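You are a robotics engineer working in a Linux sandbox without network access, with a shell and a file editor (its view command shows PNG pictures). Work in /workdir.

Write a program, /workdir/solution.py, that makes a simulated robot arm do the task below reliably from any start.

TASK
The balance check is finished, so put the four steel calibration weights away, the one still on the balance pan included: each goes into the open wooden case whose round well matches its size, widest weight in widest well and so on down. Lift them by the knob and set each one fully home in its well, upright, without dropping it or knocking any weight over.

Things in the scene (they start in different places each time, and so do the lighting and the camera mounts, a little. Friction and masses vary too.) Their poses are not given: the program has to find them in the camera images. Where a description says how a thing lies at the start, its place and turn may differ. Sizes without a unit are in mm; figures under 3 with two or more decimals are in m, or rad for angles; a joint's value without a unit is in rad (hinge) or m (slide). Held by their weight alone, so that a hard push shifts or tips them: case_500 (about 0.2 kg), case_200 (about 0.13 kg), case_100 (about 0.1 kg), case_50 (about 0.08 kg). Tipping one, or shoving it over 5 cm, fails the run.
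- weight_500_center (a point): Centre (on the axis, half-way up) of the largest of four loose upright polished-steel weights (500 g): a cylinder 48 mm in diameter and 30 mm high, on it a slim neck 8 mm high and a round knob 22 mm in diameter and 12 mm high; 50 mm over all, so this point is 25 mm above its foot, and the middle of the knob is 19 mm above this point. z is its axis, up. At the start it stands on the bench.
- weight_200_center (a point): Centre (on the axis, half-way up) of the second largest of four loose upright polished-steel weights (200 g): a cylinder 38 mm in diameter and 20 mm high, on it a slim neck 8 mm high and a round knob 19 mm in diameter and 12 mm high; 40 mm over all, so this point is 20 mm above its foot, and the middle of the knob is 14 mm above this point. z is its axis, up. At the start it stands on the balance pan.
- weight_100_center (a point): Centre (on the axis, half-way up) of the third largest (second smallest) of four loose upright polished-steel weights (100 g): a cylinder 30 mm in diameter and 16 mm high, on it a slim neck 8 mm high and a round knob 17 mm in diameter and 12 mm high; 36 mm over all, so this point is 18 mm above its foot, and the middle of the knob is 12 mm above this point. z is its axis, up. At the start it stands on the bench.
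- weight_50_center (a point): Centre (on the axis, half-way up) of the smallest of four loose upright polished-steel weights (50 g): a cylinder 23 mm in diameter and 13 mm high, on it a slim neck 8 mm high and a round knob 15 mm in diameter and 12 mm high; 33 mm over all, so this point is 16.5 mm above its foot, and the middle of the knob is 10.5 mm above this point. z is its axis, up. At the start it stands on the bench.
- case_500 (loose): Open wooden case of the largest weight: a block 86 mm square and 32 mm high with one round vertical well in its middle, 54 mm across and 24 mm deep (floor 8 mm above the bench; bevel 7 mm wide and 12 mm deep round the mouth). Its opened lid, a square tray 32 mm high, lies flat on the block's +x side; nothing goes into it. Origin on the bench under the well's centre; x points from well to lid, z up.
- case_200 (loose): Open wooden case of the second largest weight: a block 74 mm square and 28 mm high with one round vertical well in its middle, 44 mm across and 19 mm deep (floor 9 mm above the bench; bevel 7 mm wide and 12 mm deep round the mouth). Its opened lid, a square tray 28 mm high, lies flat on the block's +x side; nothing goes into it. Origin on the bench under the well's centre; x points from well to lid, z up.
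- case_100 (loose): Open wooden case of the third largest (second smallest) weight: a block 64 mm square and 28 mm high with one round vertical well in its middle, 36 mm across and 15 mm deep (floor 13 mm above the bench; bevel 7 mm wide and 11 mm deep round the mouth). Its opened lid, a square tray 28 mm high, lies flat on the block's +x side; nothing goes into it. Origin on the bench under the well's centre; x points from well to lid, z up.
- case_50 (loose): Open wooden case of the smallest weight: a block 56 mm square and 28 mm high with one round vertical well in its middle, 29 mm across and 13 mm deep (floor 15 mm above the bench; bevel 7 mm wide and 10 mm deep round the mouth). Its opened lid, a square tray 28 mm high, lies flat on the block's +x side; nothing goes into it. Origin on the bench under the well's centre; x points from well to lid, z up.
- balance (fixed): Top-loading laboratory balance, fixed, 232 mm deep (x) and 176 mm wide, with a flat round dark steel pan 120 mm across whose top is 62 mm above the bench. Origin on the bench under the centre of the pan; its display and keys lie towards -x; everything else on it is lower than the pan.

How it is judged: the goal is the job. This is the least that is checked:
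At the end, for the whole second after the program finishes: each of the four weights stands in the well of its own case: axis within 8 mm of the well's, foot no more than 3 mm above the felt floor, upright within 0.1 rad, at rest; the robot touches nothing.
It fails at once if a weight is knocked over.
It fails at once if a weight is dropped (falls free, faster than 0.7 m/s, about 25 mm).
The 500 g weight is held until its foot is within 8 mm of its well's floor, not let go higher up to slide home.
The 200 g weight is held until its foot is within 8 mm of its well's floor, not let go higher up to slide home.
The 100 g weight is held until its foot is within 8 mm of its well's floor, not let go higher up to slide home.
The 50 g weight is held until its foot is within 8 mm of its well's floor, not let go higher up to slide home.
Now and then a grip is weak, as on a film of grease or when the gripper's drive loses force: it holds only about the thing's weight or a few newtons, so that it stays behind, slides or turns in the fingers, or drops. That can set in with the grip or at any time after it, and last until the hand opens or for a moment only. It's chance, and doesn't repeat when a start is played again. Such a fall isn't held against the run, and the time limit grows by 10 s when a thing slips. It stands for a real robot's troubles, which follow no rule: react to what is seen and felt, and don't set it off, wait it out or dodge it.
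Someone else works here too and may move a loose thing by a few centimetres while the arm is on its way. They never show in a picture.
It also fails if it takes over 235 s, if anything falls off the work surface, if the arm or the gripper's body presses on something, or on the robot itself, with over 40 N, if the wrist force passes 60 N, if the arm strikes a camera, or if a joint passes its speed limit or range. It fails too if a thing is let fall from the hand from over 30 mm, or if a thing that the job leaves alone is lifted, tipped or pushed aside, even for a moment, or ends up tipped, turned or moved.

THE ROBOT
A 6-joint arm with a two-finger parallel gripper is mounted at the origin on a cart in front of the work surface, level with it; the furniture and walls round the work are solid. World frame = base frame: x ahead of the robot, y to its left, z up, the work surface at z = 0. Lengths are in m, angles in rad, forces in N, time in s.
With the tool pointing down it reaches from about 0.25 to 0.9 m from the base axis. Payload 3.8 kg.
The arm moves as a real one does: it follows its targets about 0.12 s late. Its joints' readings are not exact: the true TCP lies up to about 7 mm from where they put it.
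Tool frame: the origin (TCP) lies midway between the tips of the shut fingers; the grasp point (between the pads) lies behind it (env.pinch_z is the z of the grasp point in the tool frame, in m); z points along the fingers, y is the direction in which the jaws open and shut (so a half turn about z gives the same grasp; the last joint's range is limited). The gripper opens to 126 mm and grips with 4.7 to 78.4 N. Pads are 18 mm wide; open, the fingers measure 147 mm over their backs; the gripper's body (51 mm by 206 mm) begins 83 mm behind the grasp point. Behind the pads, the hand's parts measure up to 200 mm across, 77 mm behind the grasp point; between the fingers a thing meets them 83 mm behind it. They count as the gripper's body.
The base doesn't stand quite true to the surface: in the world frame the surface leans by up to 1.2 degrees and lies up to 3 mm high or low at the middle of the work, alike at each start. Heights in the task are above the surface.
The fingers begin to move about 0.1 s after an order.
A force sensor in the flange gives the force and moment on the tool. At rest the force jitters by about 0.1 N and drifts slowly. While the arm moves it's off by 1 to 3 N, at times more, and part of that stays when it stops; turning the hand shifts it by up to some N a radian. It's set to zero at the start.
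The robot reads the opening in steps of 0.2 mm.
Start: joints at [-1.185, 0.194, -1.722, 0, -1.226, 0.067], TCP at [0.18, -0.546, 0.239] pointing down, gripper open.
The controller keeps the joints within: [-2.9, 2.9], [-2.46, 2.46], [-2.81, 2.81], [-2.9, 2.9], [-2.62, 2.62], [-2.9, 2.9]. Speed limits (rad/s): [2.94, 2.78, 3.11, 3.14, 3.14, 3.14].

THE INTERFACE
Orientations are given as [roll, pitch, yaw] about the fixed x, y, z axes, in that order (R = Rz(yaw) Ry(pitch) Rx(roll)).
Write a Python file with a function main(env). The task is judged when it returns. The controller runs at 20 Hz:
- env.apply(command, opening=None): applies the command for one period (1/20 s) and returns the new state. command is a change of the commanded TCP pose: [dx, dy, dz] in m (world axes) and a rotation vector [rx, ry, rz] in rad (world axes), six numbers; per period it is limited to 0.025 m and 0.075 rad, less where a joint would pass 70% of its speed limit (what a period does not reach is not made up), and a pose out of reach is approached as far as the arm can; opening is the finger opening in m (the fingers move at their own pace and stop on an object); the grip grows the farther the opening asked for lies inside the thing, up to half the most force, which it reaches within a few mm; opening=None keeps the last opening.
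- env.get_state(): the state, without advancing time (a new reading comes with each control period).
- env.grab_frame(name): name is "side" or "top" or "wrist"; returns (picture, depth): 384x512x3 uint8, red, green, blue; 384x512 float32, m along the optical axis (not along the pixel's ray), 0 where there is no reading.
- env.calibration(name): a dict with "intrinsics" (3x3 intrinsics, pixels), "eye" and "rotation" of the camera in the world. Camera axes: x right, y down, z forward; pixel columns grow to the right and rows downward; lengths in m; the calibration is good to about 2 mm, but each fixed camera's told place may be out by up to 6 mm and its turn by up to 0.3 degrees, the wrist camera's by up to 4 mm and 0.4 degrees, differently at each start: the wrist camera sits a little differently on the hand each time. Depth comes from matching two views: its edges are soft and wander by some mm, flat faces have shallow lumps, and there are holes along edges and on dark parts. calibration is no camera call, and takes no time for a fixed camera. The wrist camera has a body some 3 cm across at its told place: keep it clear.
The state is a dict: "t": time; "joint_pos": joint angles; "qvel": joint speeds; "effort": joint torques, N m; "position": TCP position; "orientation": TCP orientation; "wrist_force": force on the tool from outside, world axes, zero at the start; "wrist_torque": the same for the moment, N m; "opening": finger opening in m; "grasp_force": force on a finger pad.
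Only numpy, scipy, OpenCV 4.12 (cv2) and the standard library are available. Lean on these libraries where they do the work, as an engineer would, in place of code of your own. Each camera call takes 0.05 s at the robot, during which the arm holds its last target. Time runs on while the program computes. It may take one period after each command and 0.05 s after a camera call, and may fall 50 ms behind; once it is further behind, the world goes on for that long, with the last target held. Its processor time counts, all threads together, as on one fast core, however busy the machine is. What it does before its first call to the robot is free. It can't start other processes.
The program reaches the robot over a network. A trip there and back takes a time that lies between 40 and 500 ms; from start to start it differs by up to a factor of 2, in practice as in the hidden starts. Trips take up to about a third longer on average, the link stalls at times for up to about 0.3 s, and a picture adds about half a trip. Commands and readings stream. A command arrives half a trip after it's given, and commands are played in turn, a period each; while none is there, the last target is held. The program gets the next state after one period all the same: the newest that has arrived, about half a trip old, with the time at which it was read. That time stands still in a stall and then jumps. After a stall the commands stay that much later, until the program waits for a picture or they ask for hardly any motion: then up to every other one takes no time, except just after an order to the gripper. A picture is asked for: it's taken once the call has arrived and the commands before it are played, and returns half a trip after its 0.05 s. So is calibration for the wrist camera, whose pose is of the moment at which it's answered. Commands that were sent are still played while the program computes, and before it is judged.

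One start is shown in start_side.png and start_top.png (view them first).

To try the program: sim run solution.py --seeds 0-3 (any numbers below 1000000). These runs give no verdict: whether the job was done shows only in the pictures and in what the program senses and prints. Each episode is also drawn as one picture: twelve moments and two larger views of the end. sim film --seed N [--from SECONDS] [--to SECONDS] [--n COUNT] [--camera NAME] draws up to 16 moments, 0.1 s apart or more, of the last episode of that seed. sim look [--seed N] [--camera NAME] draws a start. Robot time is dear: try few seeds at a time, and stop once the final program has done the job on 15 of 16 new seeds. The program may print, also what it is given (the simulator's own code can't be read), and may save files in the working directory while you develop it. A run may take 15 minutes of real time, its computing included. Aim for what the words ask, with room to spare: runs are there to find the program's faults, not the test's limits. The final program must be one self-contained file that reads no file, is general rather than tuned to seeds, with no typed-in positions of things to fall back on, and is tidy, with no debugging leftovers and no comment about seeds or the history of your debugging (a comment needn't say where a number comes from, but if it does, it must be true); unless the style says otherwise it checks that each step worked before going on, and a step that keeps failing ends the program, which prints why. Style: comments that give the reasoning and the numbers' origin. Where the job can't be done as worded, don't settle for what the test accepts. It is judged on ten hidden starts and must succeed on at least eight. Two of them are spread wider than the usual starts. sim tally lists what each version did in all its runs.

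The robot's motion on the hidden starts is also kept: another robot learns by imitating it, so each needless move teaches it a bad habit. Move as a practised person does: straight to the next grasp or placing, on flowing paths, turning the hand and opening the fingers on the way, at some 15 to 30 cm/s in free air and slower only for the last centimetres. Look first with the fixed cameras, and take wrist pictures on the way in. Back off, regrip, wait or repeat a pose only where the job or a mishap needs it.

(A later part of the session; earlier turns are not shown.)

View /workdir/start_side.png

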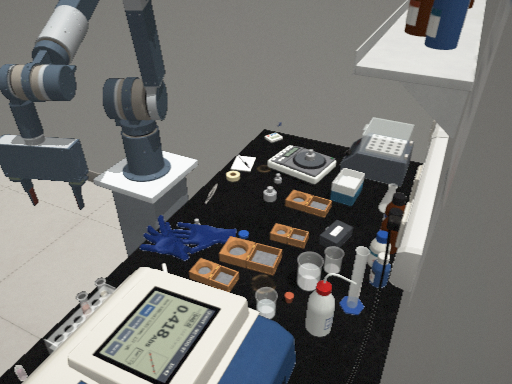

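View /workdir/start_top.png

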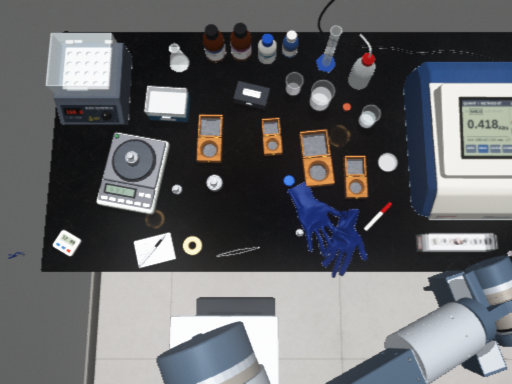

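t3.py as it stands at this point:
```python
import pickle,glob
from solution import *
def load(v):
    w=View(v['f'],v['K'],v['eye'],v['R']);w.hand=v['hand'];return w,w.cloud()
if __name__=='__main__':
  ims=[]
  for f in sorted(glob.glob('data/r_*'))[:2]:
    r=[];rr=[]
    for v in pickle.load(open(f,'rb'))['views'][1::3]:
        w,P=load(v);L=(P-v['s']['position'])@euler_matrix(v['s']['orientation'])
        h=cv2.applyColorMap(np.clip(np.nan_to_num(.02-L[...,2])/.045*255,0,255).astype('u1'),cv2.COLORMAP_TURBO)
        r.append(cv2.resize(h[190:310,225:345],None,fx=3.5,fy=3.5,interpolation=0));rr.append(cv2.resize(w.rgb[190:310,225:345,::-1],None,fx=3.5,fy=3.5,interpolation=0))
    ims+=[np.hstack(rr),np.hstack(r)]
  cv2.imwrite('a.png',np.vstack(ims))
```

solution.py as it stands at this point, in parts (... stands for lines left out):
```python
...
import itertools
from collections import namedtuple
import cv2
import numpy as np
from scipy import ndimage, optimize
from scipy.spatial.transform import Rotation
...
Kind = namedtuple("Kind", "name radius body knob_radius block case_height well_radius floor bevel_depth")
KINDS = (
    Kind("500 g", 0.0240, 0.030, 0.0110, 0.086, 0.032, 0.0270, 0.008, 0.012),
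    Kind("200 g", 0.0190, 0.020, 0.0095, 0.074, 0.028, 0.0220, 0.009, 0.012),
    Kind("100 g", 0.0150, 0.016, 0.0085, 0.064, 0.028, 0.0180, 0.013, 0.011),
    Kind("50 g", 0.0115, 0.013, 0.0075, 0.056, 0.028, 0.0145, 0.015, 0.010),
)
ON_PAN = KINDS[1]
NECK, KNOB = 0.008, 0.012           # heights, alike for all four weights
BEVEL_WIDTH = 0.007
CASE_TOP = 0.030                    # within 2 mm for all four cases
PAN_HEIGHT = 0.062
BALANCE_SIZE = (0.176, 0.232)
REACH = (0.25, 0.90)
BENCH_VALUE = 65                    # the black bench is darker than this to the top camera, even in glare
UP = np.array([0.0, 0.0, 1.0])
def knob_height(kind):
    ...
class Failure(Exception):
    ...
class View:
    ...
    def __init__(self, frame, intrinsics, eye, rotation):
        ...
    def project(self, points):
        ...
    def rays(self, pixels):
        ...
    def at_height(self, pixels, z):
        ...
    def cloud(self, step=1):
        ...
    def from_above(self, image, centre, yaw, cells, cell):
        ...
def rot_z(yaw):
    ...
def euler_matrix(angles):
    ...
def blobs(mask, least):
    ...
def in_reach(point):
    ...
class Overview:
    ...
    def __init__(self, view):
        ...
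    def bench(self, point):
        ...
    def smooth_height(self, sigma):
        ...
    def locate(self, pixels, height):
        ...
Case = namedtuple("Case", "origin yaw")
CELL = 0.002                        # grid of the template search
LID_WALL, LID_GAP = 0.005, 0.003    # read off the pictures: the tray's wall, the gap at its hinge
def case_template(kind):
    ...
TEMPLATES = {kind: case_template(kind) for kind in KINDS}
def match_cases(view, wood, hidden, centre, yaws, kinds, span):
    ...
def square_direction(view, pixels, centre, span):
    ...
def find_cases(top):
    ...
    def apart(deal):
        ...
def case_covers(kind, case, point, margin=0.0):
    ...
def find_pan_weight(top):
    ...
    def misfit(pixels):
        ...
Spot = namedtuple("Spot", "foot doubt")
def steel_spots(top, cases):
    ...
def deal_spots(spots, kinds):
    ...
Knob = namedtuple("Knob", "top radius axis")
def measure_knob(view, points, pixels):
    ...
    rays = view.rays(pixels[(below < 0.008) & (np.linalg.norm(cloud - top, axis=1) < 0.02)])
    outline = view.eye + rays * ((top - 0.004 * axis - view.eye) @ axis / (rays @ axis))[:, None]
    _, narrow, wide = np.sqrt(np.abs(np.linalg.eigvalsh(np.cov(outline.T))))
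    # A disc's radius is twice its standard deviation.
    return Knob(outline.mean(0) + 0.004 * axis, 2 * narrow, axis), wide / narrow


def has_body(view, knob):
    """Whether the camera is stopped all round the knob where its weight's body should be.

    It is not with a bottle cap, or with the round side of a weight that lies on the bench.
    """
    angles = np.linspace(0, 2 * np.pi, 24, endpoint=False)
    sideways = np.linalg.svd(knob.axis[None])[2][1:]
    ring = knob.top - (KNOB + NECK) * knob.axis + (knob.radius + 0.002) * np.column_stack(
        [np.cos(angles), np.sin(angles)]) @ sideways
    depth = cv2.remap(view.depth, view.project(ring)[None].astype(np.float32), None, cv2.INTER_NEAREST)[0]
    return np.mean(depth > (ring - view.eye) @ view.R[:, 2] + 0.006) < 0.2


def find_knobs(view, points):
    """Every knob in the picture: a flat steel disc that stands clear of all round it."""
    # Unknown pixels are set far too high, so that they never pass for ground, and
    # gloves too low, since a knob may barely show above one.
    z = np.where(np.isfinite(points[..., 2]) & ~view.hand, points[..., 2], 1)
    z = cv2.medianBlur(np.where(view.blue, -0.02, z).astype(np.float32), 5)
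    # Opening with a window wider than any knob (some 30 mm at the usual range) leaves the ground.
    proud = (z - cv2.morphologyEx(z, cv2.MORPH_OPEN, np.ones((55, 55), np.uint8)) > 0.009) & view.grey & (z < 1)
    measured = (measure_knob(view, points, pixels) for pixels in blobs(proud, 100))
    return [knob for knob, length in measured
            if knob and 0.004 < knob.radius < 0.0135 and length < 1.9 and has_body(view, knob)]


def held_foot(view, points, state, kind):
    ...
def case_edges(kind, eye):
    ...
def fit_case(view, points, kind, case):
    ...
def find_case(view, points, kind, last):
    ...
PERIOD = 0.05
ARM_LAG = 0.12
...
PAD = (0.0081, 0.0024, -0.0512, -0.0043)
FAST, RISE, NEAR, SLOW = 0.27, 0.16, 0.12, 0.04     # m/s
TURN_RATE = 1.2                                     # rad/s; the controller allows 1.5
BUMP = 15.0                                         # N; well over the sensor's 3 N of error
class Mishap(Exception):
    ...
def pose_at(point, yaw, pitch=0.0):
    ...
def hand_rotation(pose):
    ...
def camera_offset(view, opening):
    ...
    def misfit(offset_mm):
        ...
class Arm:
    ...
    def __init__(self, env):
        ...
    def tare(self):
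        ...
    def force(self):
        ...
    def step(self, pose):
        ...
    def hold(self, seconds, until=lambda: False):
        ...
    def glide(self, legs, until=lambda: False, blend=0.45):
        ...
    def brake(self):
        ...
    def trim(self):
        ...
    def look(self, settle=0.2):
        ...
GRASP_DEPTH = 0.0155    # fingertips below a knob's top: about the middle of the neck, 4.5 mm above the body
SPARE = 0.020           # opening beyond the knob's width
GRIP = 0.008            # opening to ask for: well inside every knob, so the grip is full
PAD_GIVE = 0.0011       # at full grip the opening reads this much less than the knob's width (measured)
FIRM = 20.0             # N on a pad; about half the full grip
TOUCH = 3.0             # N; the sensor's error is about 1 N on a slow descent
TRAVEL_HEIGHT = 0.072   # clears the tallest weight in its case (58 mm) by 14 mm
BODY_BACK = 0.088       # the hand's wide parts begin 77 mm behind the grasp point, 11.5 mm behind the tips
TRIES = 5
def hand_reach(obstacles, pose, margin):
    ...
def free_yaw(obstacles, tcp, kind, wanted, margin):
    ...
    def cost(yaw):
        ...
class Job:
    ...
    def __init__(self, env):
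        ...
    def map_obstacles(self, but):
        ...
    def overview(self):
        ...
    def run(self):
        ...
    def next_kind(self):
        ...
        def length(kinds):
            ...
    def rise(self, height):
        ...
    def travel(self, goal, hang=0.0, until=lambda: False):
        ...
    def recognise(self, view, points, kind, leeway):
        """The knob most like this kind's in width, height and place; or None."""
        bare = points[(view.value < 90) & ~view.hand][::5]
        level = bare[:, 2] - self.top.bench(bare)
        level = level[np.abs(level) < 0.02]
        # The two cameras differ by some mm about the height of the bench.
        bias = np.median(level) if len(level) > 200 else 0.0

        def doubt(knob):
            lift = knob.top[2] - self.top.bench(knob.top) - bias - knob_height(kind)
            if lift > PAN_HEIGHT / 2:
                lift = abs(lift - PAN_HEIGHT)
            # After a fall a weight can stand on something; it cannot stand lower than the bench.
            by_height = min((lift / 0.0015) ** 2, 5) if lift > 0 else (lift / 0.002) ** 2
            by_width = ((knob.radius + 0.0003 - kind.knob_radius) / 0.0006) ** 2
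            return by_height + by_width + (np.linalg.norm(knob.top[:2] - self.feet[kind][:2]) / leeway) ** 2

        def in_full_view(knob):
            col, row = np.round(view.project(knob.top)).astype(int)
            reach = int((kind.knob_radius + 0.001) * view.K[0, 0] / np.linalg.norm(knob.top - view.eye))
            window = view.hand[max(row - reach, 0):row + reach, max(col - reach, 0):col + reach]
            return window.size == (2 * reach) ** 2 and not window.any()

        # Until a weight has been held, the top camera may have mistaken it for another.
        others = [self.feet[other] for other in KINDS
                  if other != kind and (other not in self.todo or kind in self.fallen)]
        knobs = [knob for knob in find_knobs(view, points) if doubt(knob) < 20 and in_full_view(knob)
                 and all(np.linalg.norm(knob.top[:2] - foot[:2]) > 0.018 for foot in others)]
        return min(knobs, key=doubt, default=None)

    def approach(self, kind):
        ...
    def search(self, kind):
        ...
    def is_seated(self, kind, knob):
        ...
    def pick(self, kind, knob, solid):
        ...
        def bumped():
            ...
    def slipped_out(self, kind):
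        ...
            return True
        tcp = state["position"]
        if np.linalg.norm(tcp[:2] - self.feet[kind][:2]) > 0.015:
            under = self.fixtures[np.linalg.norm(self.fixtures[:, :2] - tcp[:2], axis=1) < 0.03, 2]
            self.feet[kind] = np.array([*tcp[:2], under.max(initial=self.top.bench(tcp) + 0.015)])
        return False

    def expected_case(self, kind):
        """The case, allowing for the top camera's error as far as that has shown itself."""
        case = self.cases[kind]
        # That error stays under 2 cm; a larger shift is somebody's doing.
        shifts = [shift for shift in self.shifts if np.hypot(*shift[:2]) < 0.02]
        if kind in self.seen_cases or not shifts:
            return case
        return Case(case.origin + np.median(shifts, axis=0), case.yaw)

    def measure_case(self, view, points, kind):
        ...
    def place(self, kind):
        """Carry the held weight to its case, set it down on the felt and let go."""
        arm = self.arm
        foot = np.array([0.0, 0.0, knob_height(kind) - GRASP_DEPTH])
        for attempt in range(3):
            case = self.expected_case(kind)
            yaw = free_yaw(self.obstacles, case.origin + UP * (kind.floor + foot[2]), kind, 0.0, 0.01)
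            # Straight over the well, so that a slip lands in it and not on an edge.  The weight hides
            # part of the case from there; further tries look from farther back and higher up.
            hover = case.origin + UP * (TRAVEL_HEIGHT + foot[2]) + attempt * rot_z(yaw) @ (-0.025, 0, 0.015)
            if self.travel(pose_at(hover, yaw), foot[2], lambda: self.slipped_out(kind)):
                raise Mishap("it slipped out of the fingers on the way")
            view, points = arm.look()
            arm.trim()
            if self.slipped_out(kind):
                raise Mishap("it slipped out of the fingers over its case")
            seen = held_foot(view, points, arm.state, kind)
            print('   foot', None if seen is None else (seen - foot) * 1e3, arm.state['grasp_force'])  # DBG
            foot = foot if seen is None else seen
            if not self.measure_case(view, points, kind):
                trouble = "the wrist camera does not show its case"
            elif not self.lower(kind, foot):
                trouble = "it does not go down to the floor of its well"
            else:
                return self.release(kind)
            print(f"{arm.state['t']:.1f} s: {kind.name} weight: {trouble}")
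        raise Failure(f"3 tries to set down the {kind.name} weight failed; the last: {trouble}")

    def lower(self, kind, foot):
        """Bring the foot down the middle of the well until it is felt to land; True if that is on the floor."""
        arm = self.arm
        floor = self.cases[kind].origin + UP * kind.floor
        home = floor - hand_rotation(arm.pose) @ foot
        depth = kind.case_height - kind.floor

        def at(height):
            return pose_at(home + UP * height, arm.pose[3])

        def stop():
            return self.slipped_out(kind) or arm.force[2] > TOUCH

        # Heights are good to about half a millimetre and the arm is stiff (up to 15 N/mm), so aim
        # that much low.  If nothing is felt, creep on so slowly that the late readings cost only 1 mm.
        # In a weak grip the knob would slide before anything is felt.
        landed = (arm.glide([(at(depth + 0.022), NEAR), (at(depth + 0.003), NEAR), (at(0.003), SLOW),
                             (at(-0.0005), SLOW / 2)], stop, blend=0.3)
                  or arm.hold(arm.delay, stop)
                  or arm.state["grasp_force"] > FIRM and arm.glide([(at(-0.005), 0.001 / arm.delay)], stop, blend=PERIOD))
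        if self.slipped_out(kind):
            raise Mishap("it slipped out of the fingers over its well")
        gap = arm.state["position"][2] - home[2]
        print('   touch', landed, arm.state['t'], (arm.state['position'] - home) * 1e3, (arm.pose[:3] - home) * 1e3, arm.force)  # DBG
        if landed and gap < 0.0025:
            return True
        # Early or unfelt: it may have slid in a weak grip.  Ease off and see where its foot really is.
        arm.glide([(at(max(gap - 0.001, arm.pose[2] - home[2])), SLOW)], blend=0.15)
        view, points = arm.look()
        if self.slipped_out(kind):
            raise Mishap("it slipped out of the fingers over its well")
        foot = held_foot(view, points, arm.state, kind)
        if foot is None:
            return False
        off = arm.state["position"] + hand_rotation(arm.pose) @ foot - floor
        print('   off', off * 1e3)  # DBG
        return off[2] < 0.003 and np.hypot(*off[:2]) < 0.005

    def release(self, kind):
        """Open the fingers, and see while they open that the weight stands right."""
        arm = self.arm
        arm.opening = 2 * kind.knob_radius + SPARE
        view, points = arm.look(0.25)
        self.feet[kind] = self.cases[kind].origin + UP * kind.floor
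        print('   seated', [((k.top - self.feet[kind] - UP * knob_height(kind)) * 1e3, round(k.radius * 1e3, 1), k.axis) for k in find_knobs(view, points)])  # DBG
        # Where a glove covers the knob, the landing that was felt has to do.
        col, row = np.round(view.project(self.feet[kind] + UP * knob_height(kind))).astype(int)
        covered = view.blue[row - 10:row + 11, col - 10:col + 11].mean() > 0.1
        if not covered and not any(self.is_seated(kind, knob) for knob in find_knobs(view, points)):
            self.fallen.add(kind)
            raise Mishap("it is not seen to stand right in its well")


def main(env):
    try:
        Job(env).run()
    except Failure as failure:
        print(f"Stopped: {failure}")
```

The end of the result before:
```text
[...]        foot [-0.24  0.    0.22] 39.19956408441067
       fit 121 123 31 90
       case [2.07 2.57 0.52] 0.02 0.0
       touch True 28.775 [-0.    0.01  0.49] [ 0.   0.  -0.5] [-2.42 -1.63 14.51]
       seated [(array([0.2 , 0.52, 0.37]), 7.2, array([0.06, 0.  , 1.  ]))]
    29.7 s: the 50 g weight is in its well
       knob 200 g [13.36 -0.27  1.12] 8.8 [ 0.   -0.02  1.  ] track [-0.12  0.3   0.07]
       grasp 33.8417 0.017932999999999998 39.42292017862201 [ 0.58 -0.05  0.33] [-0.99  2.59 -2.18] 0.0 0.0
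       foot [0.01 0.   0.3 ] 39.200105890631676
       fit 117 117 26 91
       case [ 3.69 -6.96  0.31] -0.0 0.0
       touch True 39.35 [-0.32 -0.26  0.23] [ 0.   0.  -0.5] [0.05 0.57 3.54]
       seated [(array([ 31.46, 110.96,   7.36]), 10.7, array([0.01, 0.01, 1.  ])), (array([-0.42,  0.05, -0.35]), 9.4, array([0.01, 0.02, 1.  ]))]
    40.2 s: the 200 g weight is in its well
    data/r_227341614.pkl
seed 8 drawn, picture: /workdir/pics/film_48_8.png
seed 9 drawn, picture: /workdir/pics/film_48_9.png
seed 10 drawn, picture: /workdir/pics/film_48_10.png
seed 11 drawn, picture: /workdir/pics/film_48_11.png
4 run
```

```bash
cd /workdir; cat > t8.py <<'E'
from t3 import *
np.set_printoptions(precision=1,suppress=True,linewidth=200,legacy='1.25')
good=[]
for f in sorted(glob.glob('data/r_*')):
  for i,v in enumerate(pickle.load(open(f,'rb'))['views']):
    if v['s']['grasp_force']>2:continue
    w,P=load(v)
    for k in find_knobs(w,P):
        B=np.linalg.svd(k.axis[None])[2];L=(P[np.isfinite(P[...,2])&w.grey]-k.top)@B.T
        L=L[(np.hypot(L[:,1],L[:,2])<.65*k.radius)&(abs(L[:,0])<.004)];h,x,y=L.T
        if len(h)<20:continue
        c=np.linalg.lstsq(np.c_[x*x/2,x*y,y*y/2,x,y,x*0+1],h)[0];e=np.sort(abs(np.linalg.eigvalsh([[c[0],c[1]],[c[1],c[2]]])))
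        if ('227194077' in f and i>4) or '227168269' in f:print(f[-8:],i,k.top*1e3,round(k.radius*1e3,1),e)
        elif np.linalg.norm(k.top[:2]-v['s']['position'][:2])<.04 and k.axis[2]>.98 and k.top[2]>v['s']['position'][2]-.06 and k.radius>.0065:good.append(e[1]*k.radius**2*1e3/2)
        if ('227194077' in f and i>4) or '227168269' in f:print('      sag',e[1]*k.radius**2*1e3/2)
print(len(good),np.percentile(good,[50,90,97,100]))
E
python3 t8.py; cat solution.py rec.txt inj.txt > devinj.py; sim run devinj.py --seeds 12-13 | grep -v "fit\|foot\|grasp\|touch"
```

```text
8269.pkl 0 [556.3 -89.5  53.3] 8.7 [ 6.3 17.7]
      sag 0.6649403893187986
8269.pkl 0 [ 470.4 -210.2   39.8] 8.5 [14.6 44.6]
      sag 1.5925269637095871
8269.pkl 0 [ 441.  -339.8    4.7] 12.3 [ 3.  12.7]
      sag 0.9690319355582853
8269.pkl 1 [ 627.2 -159.5   30.4] 10.1 [ 9.8 24.6]
      sag 1.263452727335759
8269.pkl 2 [459.7  74.4  35.4] 7.0 [ 0.8 31.8]
      sag 0.7892331157739216
8269.pkl 4 [476.2  87.6  24.8] 9.9 [ 62.6 114.6]
      sag 5.631977632104204
8269.pkl 5 [558.6 -78.6  52.6] 6.0 [ 31.5 346.5]
      sag 6.164706810110928
8269.pkl 5 [477.4  87.4  26.6] 10.1 [ 89.4 108.6]
      sag 5.553711295914596
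4077.pkl 5 [ 527.  -224.8   38.3] 8.3 [ 4.2 45.5]
      sag 1.5623345766558845
4077.pkl 5 [ 523.7 -300.5   29.5] 8.1 [ 96.  182.4]
      sag 5.93397532800748
4077.pkl 6 [ 526.9 -223.8   38.7] 8.1 [ 6.2 65.4]
      sag 2.142375137033887
4077.pkl 7 [ 527.8 -224.8   39.4] 7.5 [23.8 53.7]
      sag 1.5292134173300391
4077.pkl 7 [ 492.2 -326.2   41. ] 11.3 [ 0.3 45.5]
      sag 2.890647556174789
4077.pkl 8 [ 527.1 -223.    38.8] 8.6 [ 8.6 18.7]
      sag 0.6920938985778242
4077.pkl 8 [ 491.5 -325.    40.4] 12.5 [ 0.4 60. ]
      sag 4.7055973274034875
4077.pkl 9 [562.3 -16.1  34.4] 6.3 [ 12.6 192.1]
      sag 3.859119632245088
4077.pkl 9 [ 533.3 -166.1   32.4] 9.3 [ 88.2 103. ]
      sag 4.4657201213919535
4077.pkl 9 [ 505.2 -323.4   29.4] 8.0 [63.  72.5]
      sag 2.308778058867124
4077.pkl 10 [ 528.3 -169.1   32.2] 11.8 [44.8 65. ]
      sag 4.523993846765562
4077.pkl 10 [ 491.7 -324.8   40. ] 12.3 [ 6.6 60.3]
      sag 4.548141372158121
4077.pkl 11 [562.1 -14.1  34.8] 6.6 [14.9 44.8]
      sag 0.982616635275006
4077.pkl 11 [ 529.9 -169.6   32.8] 11.4 [59.7 68.5]
      sag 4.440057469427025
4077.pkl 11 [ 491.7 -324.8   41.3] 11.8 [ 5.5 56.9]
      sag 3.9477036289291636
4077.pkl 12 [562. -13.  35.] 6.9 [ 9.1 31.2]
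      sag 0.7516334421472418
4077.pkl 13 [560.9 -13.5  34.5] 7.0 [ 48.3 118.1]
      sag 2.8828756352837246
4077.pkl 13 [ 530.6 -168.6   32.8] 10.0 [49.7 71.7]
      sag 3.5771446116862817
4077.pkl 13 [ 491.9 -324.1   40.4] 12.3 [ 9.4 51.3]
      sag 3.909684480053444
4077.pkl 13 [344.7  71.4  18.9] 13.1 [13.2 51.8]
      sag 4.426853736652207
4077.pkl 14 [ 527.3 -172.3   32.5] 11.1 [57.5 75.3]
      sag 4.670809576903567
4077.pkl 14 [ 489.9 -326.3   41. ] 11.0 [15.2 48.1]
      sag 2.936001830003001
115 [0.6 1.1 1.4 1.6]
seed 12: stopped at 10.16 s: the force at the wrist passed 60 N (10.16 s, 0.07 s of it while the program computed)
  peaks (forces smoothed over 0.04 s; joint_speed as a share of its limit): {'wrist_N': 60.12, 'joint_speed': 0.23}
  printed:
       knob 500 g [ 2.96 -1.28 10.32] 10.4 [ 0.02 -0.01  1.  ] track [0. 0. 0.]
    INJECT 500 g 50
       case [ 1.89  3.5  -0.76] -0.0 0.0
seed 13: stopped at 22.82 s: the force at the wrist passed 60 N (22.82 s, 0.07 s of it while the program computed)
  peaks (forces smoothed over 0.04 s; joint_speed as a share of its limit): {'wrist_N': 60.3, 'joint_speed': 0.22}; upsets: ['weight_500 was moved 32 mm at 4.5 s']
  printed:
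       knob 50 g [ 5.09 -2.32 -2.07] 7.3 [-0.02  0.05  1.  ] track [0. 0. 0.]
    INJECT 50 g 55
       case [-3.25 -2.08 -1.34] 0.01 -0.34906585039886584
       seated [(array([ -37.28, -122.73,  -73.21]), 11.8, array([ 0.09, -0.9 ,  0.42])), (array([-0.17, -0.12,  0.09]), 7.2, array([ 0.02, -0.02,  1.  ]))]
    13.8 s: the 50 g weight is in its well
       knob 500 g [-16.26 -25.84  -2.88] 10.1 [ 0.04 -0.02  1.  ] track [0.19 0.19 0.85]
    INJECT 500 g 42
       case [-1.41  2.79 -0.68] 0.01 0.0
seed 12 drawn, picture: /workdir/pics/film_50_12.png
seed 13 drawn, picture: /workdir/pics/film_50_13.png
2 run
```

```bash
cd /workdir; python3 - <<'E'
s=open('solution.py').read()
def rep(a,b):
    global s
    assert s.count(a)==1,(a,s.count(a));s=s.replace(a,b)
i=s.index("def has_body");j=s.index("def find_knobs")
s=s[:i]+'''def bulge(points, knob):
    """How far the middle of a knob's face stands above its rim, from a quadratic fit.

    Real knobs show up to about 2 mm, the round side of a toppled weight 3 mm or more.
    """
    local = (points.reshape(-1, 3) - knob.top) @ np.linalg.svd(knob.axis[None])[2].T
    h, x, y = local[(np.hypot(local[:, 1], local[:, 2]) < 0.65 * knob.radius) & (np.abs(local[:, 0]) < 0.004)].T
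    xx, xy, yy, *_ = np.linalg.lstsq(np.column_stack([x * x, 2 * x * y, y * y, x, y, np.ones_like(x)]), h, rcond=None)[0]
    return np.abs(np.linalg.eigvalsh([[xx, xy], [xy, yy]])).max() * knob.radius ** 2


'''+s[j:]
rep("""    return [knob for knob, length in measured
            if knob and 0.004 < knob.radius < 0.0135 and length < 1.9 and has_body(view, knob)]""","""    return [knob for knob, length in measured if knob and 0.004 < knob.radius < 0.0135 and length < 1.9]""")
rep("""for foot in others)]
""","""for foot in others)
                 and (kind not in self.fallen or bulge(points, knob) < 0.0025)]
""")
i=s.index("    def lower(");j=s.index("    def release(")
s=s[:i]+'''    def lower(self, kind, foot):
        """Bring the foot down the middle of the well until it lands; True if that is on the floor."""
        arm = self.arm
        floor = self.cases[kind].origin + UP * kind.floor
        for _ in range(3):
            home = floor - hand_rotation(arm.pose) @ foot
            was_firm = arm.state["grasp_force"] > FIRM

            def at(height):
                return pose_at(home + UP * height, arm.pose[3])

            def weakened():
                return was_firm and arm.state["grasp_force"] < FIRM

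            def stop():
                return self.slipped_out(kind) or weakened() or arm.force[2] > TOUCH

            # Until the hand is within `overlap` of home the weight can still fall clear of the fingers,
            # which would then shut and land on its knob.  Easing through that height for as long as the
            # readings are late keeps such a landing to 2 or 3 mm.
            overlap = knob_height(kind) - foot[2]
            mouth = max(kind.case_height - kind.floor + 0.003, overlap + 0.005)
            # Heights are good to about half a millimetre and the arm is stiff (about 15 N/mm): aim that much low.
            legs = [(mouth + 0.018, NEAR), (mouth, NEAR), (overlap + 0.001, SLOW),
                    (overlap - 0.002, 0.003 / arm.delay), (0.003, SLOW), (-0.0005, SLOW / 2)]
            heights = np.minimum.accumulate([arm.pose[2] - home[2]] + [max(height, -0.0005) for height, _ in legs])
            stopped = arm.glide([(at(height), speed) for height, (_, speed) in zip(heights[1:], legs)], stop, blend=0.3)
            stopped = stopped or arm.hold(arm.delay, stop)
            if not stopped and was_firm:
                # Not felt yet: creep on, so slowly that the late readings cost only 1 mm.
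                arm.glide([(at(-0.005), 0.001 / arm.delay)], stop, blend=PERIOD)
            self.check_held(kind)
            touched, gap = arm.force[2] > TOUCH, arm.state["position"][2] - home[2]
            print('   touch', touched, weakened(), arm.state['t'], (arm.state['position'] - home) * 1e3, (arm.pose[:3] - home) * 1e3, arm.force)  # DBG
            if touched and gap < 0.0025:
                return True

            # It may have slid in a weak grip, and then lands early or unfelt: see where its foot really is.
            if touched:
                arm.glide([(at(max(gap - 0.001, arm.pose[2] - home[2])), SLOW)], blend=0.15)
            view, points = arm.look()
            self.check_held(kind)
            foot = held_foot(view, points, arm.state, kind)
            if foot is None:
                return False
            off = arm.state["position"] + hand_rotation(arm.pose) @ foot - floor
            print('   off', off * 1e3)  # DBG
            if off[2] < 0.002 and np.hypot(*off[:2]) < 0.005:
                return True
            if touched:
                return False
        return False

'''+s[j:]
rep('''    def expected_case(''','''    def check_held(self, kind):
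        if self.slipped_out(kind):
            raise Mishap("it slipped out of the fingers")

    def expected_case(''')
rep("""            if self.slipped_out(kind):
                raise Mishap("it slipped out of the fingers over its case")
""","""            self.check_held(kind)
""")
rep("""            if self.travel(pose_at(hover, yaw), foot[2], lambda: self.slipped_out(kind)):
                raise Mishap("it slipped out of the fingers on the way")
""","""            self.travel(pose_at(hover, yaw), foot[2], lambda: self.slipped_out(kind))
            self.check_held(kind)
""")
open('solution.py','w').write(s)
E
cat > inj.txt <<'E'

import random as _r
_done=set();_place=Job.place;_ap=_Rec.apply;_cnt=[None,0];_gf=_Rec.grab_frame
def _pl(self,kind):
    if kind not in _done:
        _done.add(kind);d=np.linalg.norm(self.feet[kind]-self.cases[kind].origin)
        _cnt[:]=int(_r.uniform(LO(d),42+d/.27*20)),2*kind.knob_radius+.0002;print('INJECT',kind.name,_cnt[0],'of',int(20+d/.27*20))
    return _place(self,kind)
Job.place=_pl
def _a(s,c,opening=None):
    if _cnt[0] is not None:
        _cnt[0]-=1
        if _cnt[0]<0:opening=_cnt[1]
        if _cnt[0]<-2:_cnt[0]=None
    return _ap(s,c,opening)
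def _g(s,n):
    while _cnt[0] is not None and _cnt[0]<0:_a(s,np.zeros(6),GRIP)
    if s.log and s.log[-1][1]==_cnt[1]:_ap(s,np.zeros(6),GRIP)
    return _gf(s,n)
_Rec.apply=_a;_Rec.grab_frame=_g
LO=lambda d:15+d/.27*20
E
cat solution.py rec.txt inj.txt > devinj.py; sim run devinj.py --seeds 12-14 | grep -v "fit\|foot"
```

```text
seed 12: ran (40.63 s, 0.17 s of it while the program computed)
  peaks (forces smoothed over 0.04 s; joint_speed as a share of its limit): {'wrist_N': 38.19, 'joint_speed': 0.23}
  printed:
       knob 500 g [ 3.17 -1.49 10.42] 10.5 [0.02 0.01 1.  ] track [0. 0. 0.]
       grasp 6.3667 0.021110999999999998 39.23595406115055 [0.86 0.66 0.33] [ 0.84  0.92 -0.92] 0.0 0.0
    INJECT 500 g 52 of 35
       case [ 1.75  3.72 -0.89] -0.0 0.0
       touch True True 9.9167 [ 0.38 -0.3  16.86] [ 0.    0.   12.96] [-0.04 -0.66  3.26]
    10.8 s: 500 g weight: it slipped out of the fingers
       knob 500 g [  0.76  17.89 -12.94] 10.6 [-0.01  0.03  1.  ] track [-0.05  0.32  0.48]
       case [-2.78 11.48  0.39] -0.06 0.0
    12.4 s: the 500 g weight is in its well
       knob 200 g [-0.9  -1.26 10.47] 9.0 [-0.02 -0.01  1.  ] track [-0.44  0.2  -0.49]
       grasp 15.9667 0.017932999999999998 39.23866845667362 [0.56 0.16 0.23] [-0.06  2.   -1.02] 0.0 0.0
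    INJECT 200 g 75 of 57
       case [ 3.67 -0.87  0.02] 0.0 0.0
       touch False True 20.675 [ 0.36 -0.51 13.01] [0.   0.   0.79] [-0.12 -0.31  0.2 ]
       off [ 0.85 -1.11  0.1 ]
       seated [(array([-0.3 , -0.68, -0.52]), 9.0, array([ 0.01, -0.  ,  1.  ]))]
    22.1 s: the 200 g weight is in its well
       knob 50 g [ 5.12 -0.99  9.97] 7.1 [0.06 0.04 1.  ] track [ 0.09 -0.07 -0.12]
       grasp 25.5667 0.014074 39.46489993482828 [ 0.6  -0.1   0.21] [-0.68 -0.2  -0.11] 0.0 0.0
    INJECT 50 g 42 of 27
       case [-3.27  1.33 -1.48] -0.0 0.0
       touch False True 28.5833 [-0.81 -0.11 15.4 ] [ 0.    0.   13.16] [ 0.72 -0.18  0.38]
    29.3 s: 50 g weight: it slipped out of the fingers
       knob 50 g [-1.96 -1.87 -7.45] 7.2 [ 0.04 -0.03  1.  ] track [0.23 0.52 0.66]
       case [ 0.21 -0.63  1.04] 0.01 0.0
    30.8 s: the 50 g weight is in its well
       knob 100 g [ 5.76  0.7  10.91] 8.2 [ 0.03 -0.01  1.  ] track [ 0.05 -0.47 -0.53]
       grasp 33.9833 0.015889999999999998 39.245080053806305 [0.48 0.34 0.14] [ 0.43  1.01 -0.37] 0.0 0.0
    INJECT 100 g 45 of 46
    36.9 s: 100 g weight: it slipped out of the fingers
       knob 100 g [ -1.8  -39.78  -9.39] 8.0 [ 0.   -0.03  1.  ] track [-0.08  0.13  1.  ]
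       case [-1.29 -8.68  0.84] 0.05 0.0
    38.2 s: the 100 g weight is in its well
    data/r_227513879.pkl
seed 13: ran (51.08 s, 0.17 s of it while the program computed)
  peaks (forces smoothed over 0.04 s; joint_speed as a share of its limit): {'wrist_N': 36.39, 'joint_speed': 0.29}; upsets: ['weight_500 was moved 32 mm at 4.5 s']
  printed:
       knob 50 g [ 5.09 -2.32 -2.07] 7.3 [-0.02  0.05  1.  ] track [0. 0. 0.]
       grasp 7.0917 0.014074 39.45439271628857 [1.13 0.3  0.51] [ 0.23  0.16 -0.51] 0.0 0.0
    INJECT 50 g 52 of 37
       case [-3.25 -2.08 -1.34] 0.01 -0.34906585039886584
       touch False True 11.15 [-0.88  0.18 13.99] [ 0.    0.   11.83] [-0.45 -0.05 -0.53]
    12.2 s: 50 g weight: it slipped out of the fingers
       knob 50 g [ -2.64  -3.24 -18.93] 7.0 [0.05 0.01 1.  ] track [ 0.02  0.05 -0.24]
       case [-0.69  0.86  1.19] 0.0 0.0
    14.1 s: the 50 g weight is in its well
       knob 500 g [-14.11 -25.36  -2.27] 10.3 [ 0.02 -0.03  1.  ] track [-0.39 -0.45 -0.22]
       grasp 18.8833 0.021110999999999998 39.40881717950106 [ 0.31 -0.2   0.11] [-0.32  2.1   0.89] 0.0 0.0
    INJECT 500 g 44 of 33
       case [-1.36  2.78 -0.64] 0.01 0.0
       touch False True 22.55 [-0.75 -2.12 31.28] [ 0.    0.   14.57] [-0.69  0.6   0.85]
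    23.6 s: 500 g weight: it slipped out of the fingers
       knob 500 g [-10.57   3.1  -30.52] 9.8 [0.03 0.05 1.  ] track [0.05 0.1  0.02]
       case [-7.4  -0.62  0.19] -0.0 0.0
    25.5 s: the 500 g weight is in its well
       knob 100 g [ 3.96  0.42 -3.31] 7.9 [0.02 0.02 1.  ] track [-0.3  -0.13 -0.06]
       grasp 29.0333 0.016117 39.50721837580204 [0.64 0.19 0.46] [ 0.25 -0.24  0.31] 0.0 0.0
    INJECT 100 g 37 of 26
       case [-0.35  2.9  -1.89] 0.0 0.0
       touch False True 32.3417 [ 1.39 -0.11 34.42] [-0.    0.   14.52] [ 0.35  0.87 -0.76]
    33.4 s: 100 g weight: it slipped out of the fingers
       knob 100 g [ -1.01   3.99 -21.96] 8.1 [-0.02 -0.    1.  ] track [0.12 0.95 0.64]
       case [-0.63  0.8   1.96] -0.01 0.0
    35.2 s: the 100 g weight is in its well
       knob 200 g [ 1.89  5.03 -1.56] 8.8 [ 0.04 -0.01  1.  ] track [-0.02 -0.21 -0.13]
       grasp 39.575 0.017932999999999998 39.200260899960995 [0.36 0.34 0.44] [ 0.76 -0.29  2.7 ] 0.0 0.0
    INJECT 200 g 88 of 73
       case [ 0.46 -8.44  0.66] -0.0 0.34906585039886584
       touch False True 45.4333 [ 1.22 -0.93 16.51] [ 0.    0.   12.33] [-0.01 -0.27  0.44]
    46.5 s: 200 g weight: it slipped out of the fingers
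       knob 200 g [ -4.95   6.15 -22.67] 9.3 [0.01 0.03 1.  ] track [ 0.04 -0.09 -0.4 ]
       case [-5.62 11.11  1.5 ] -0.06 0.0
    48.4 s: the 200 g weight is in its well
    data/r_227517683.pkl
seed 14: ran (18.22 s, 0.07 s of it while the program computed)
  peaks (forces smoothed over 0.04 s; joint_speed as a share of its limit): {'wrist_N': 2.36, 'joint_speed': 0.37}
  printed:
       knob 100 g [ 6.37 -9.5   6.65] 8.3 [0.01 0.01 1.  ] track [0. 0. 0.]
       grasp 6.7167 0.015889999999999998 39.24586180597544 [0.29 0.41 0.03] [ 0.35  0.56 -1.3 ] 0.34906585039886584 0.0
    INJECT 100 g 34 of 38
    9.6 s: 100 g weight: it slipped out of the fingers
    Stopped: the 100 g weight is nowhere to be seen standing
    data/r_227491917.pkl
seed 12 drawn, picture: /workdir/pics/film_53_12.png
seed 13 drawn, picture: /workdir/pics/film_53_13.png
seed 14 drawn, picture: /workdir/pics/film_53_14.png
3 run
```

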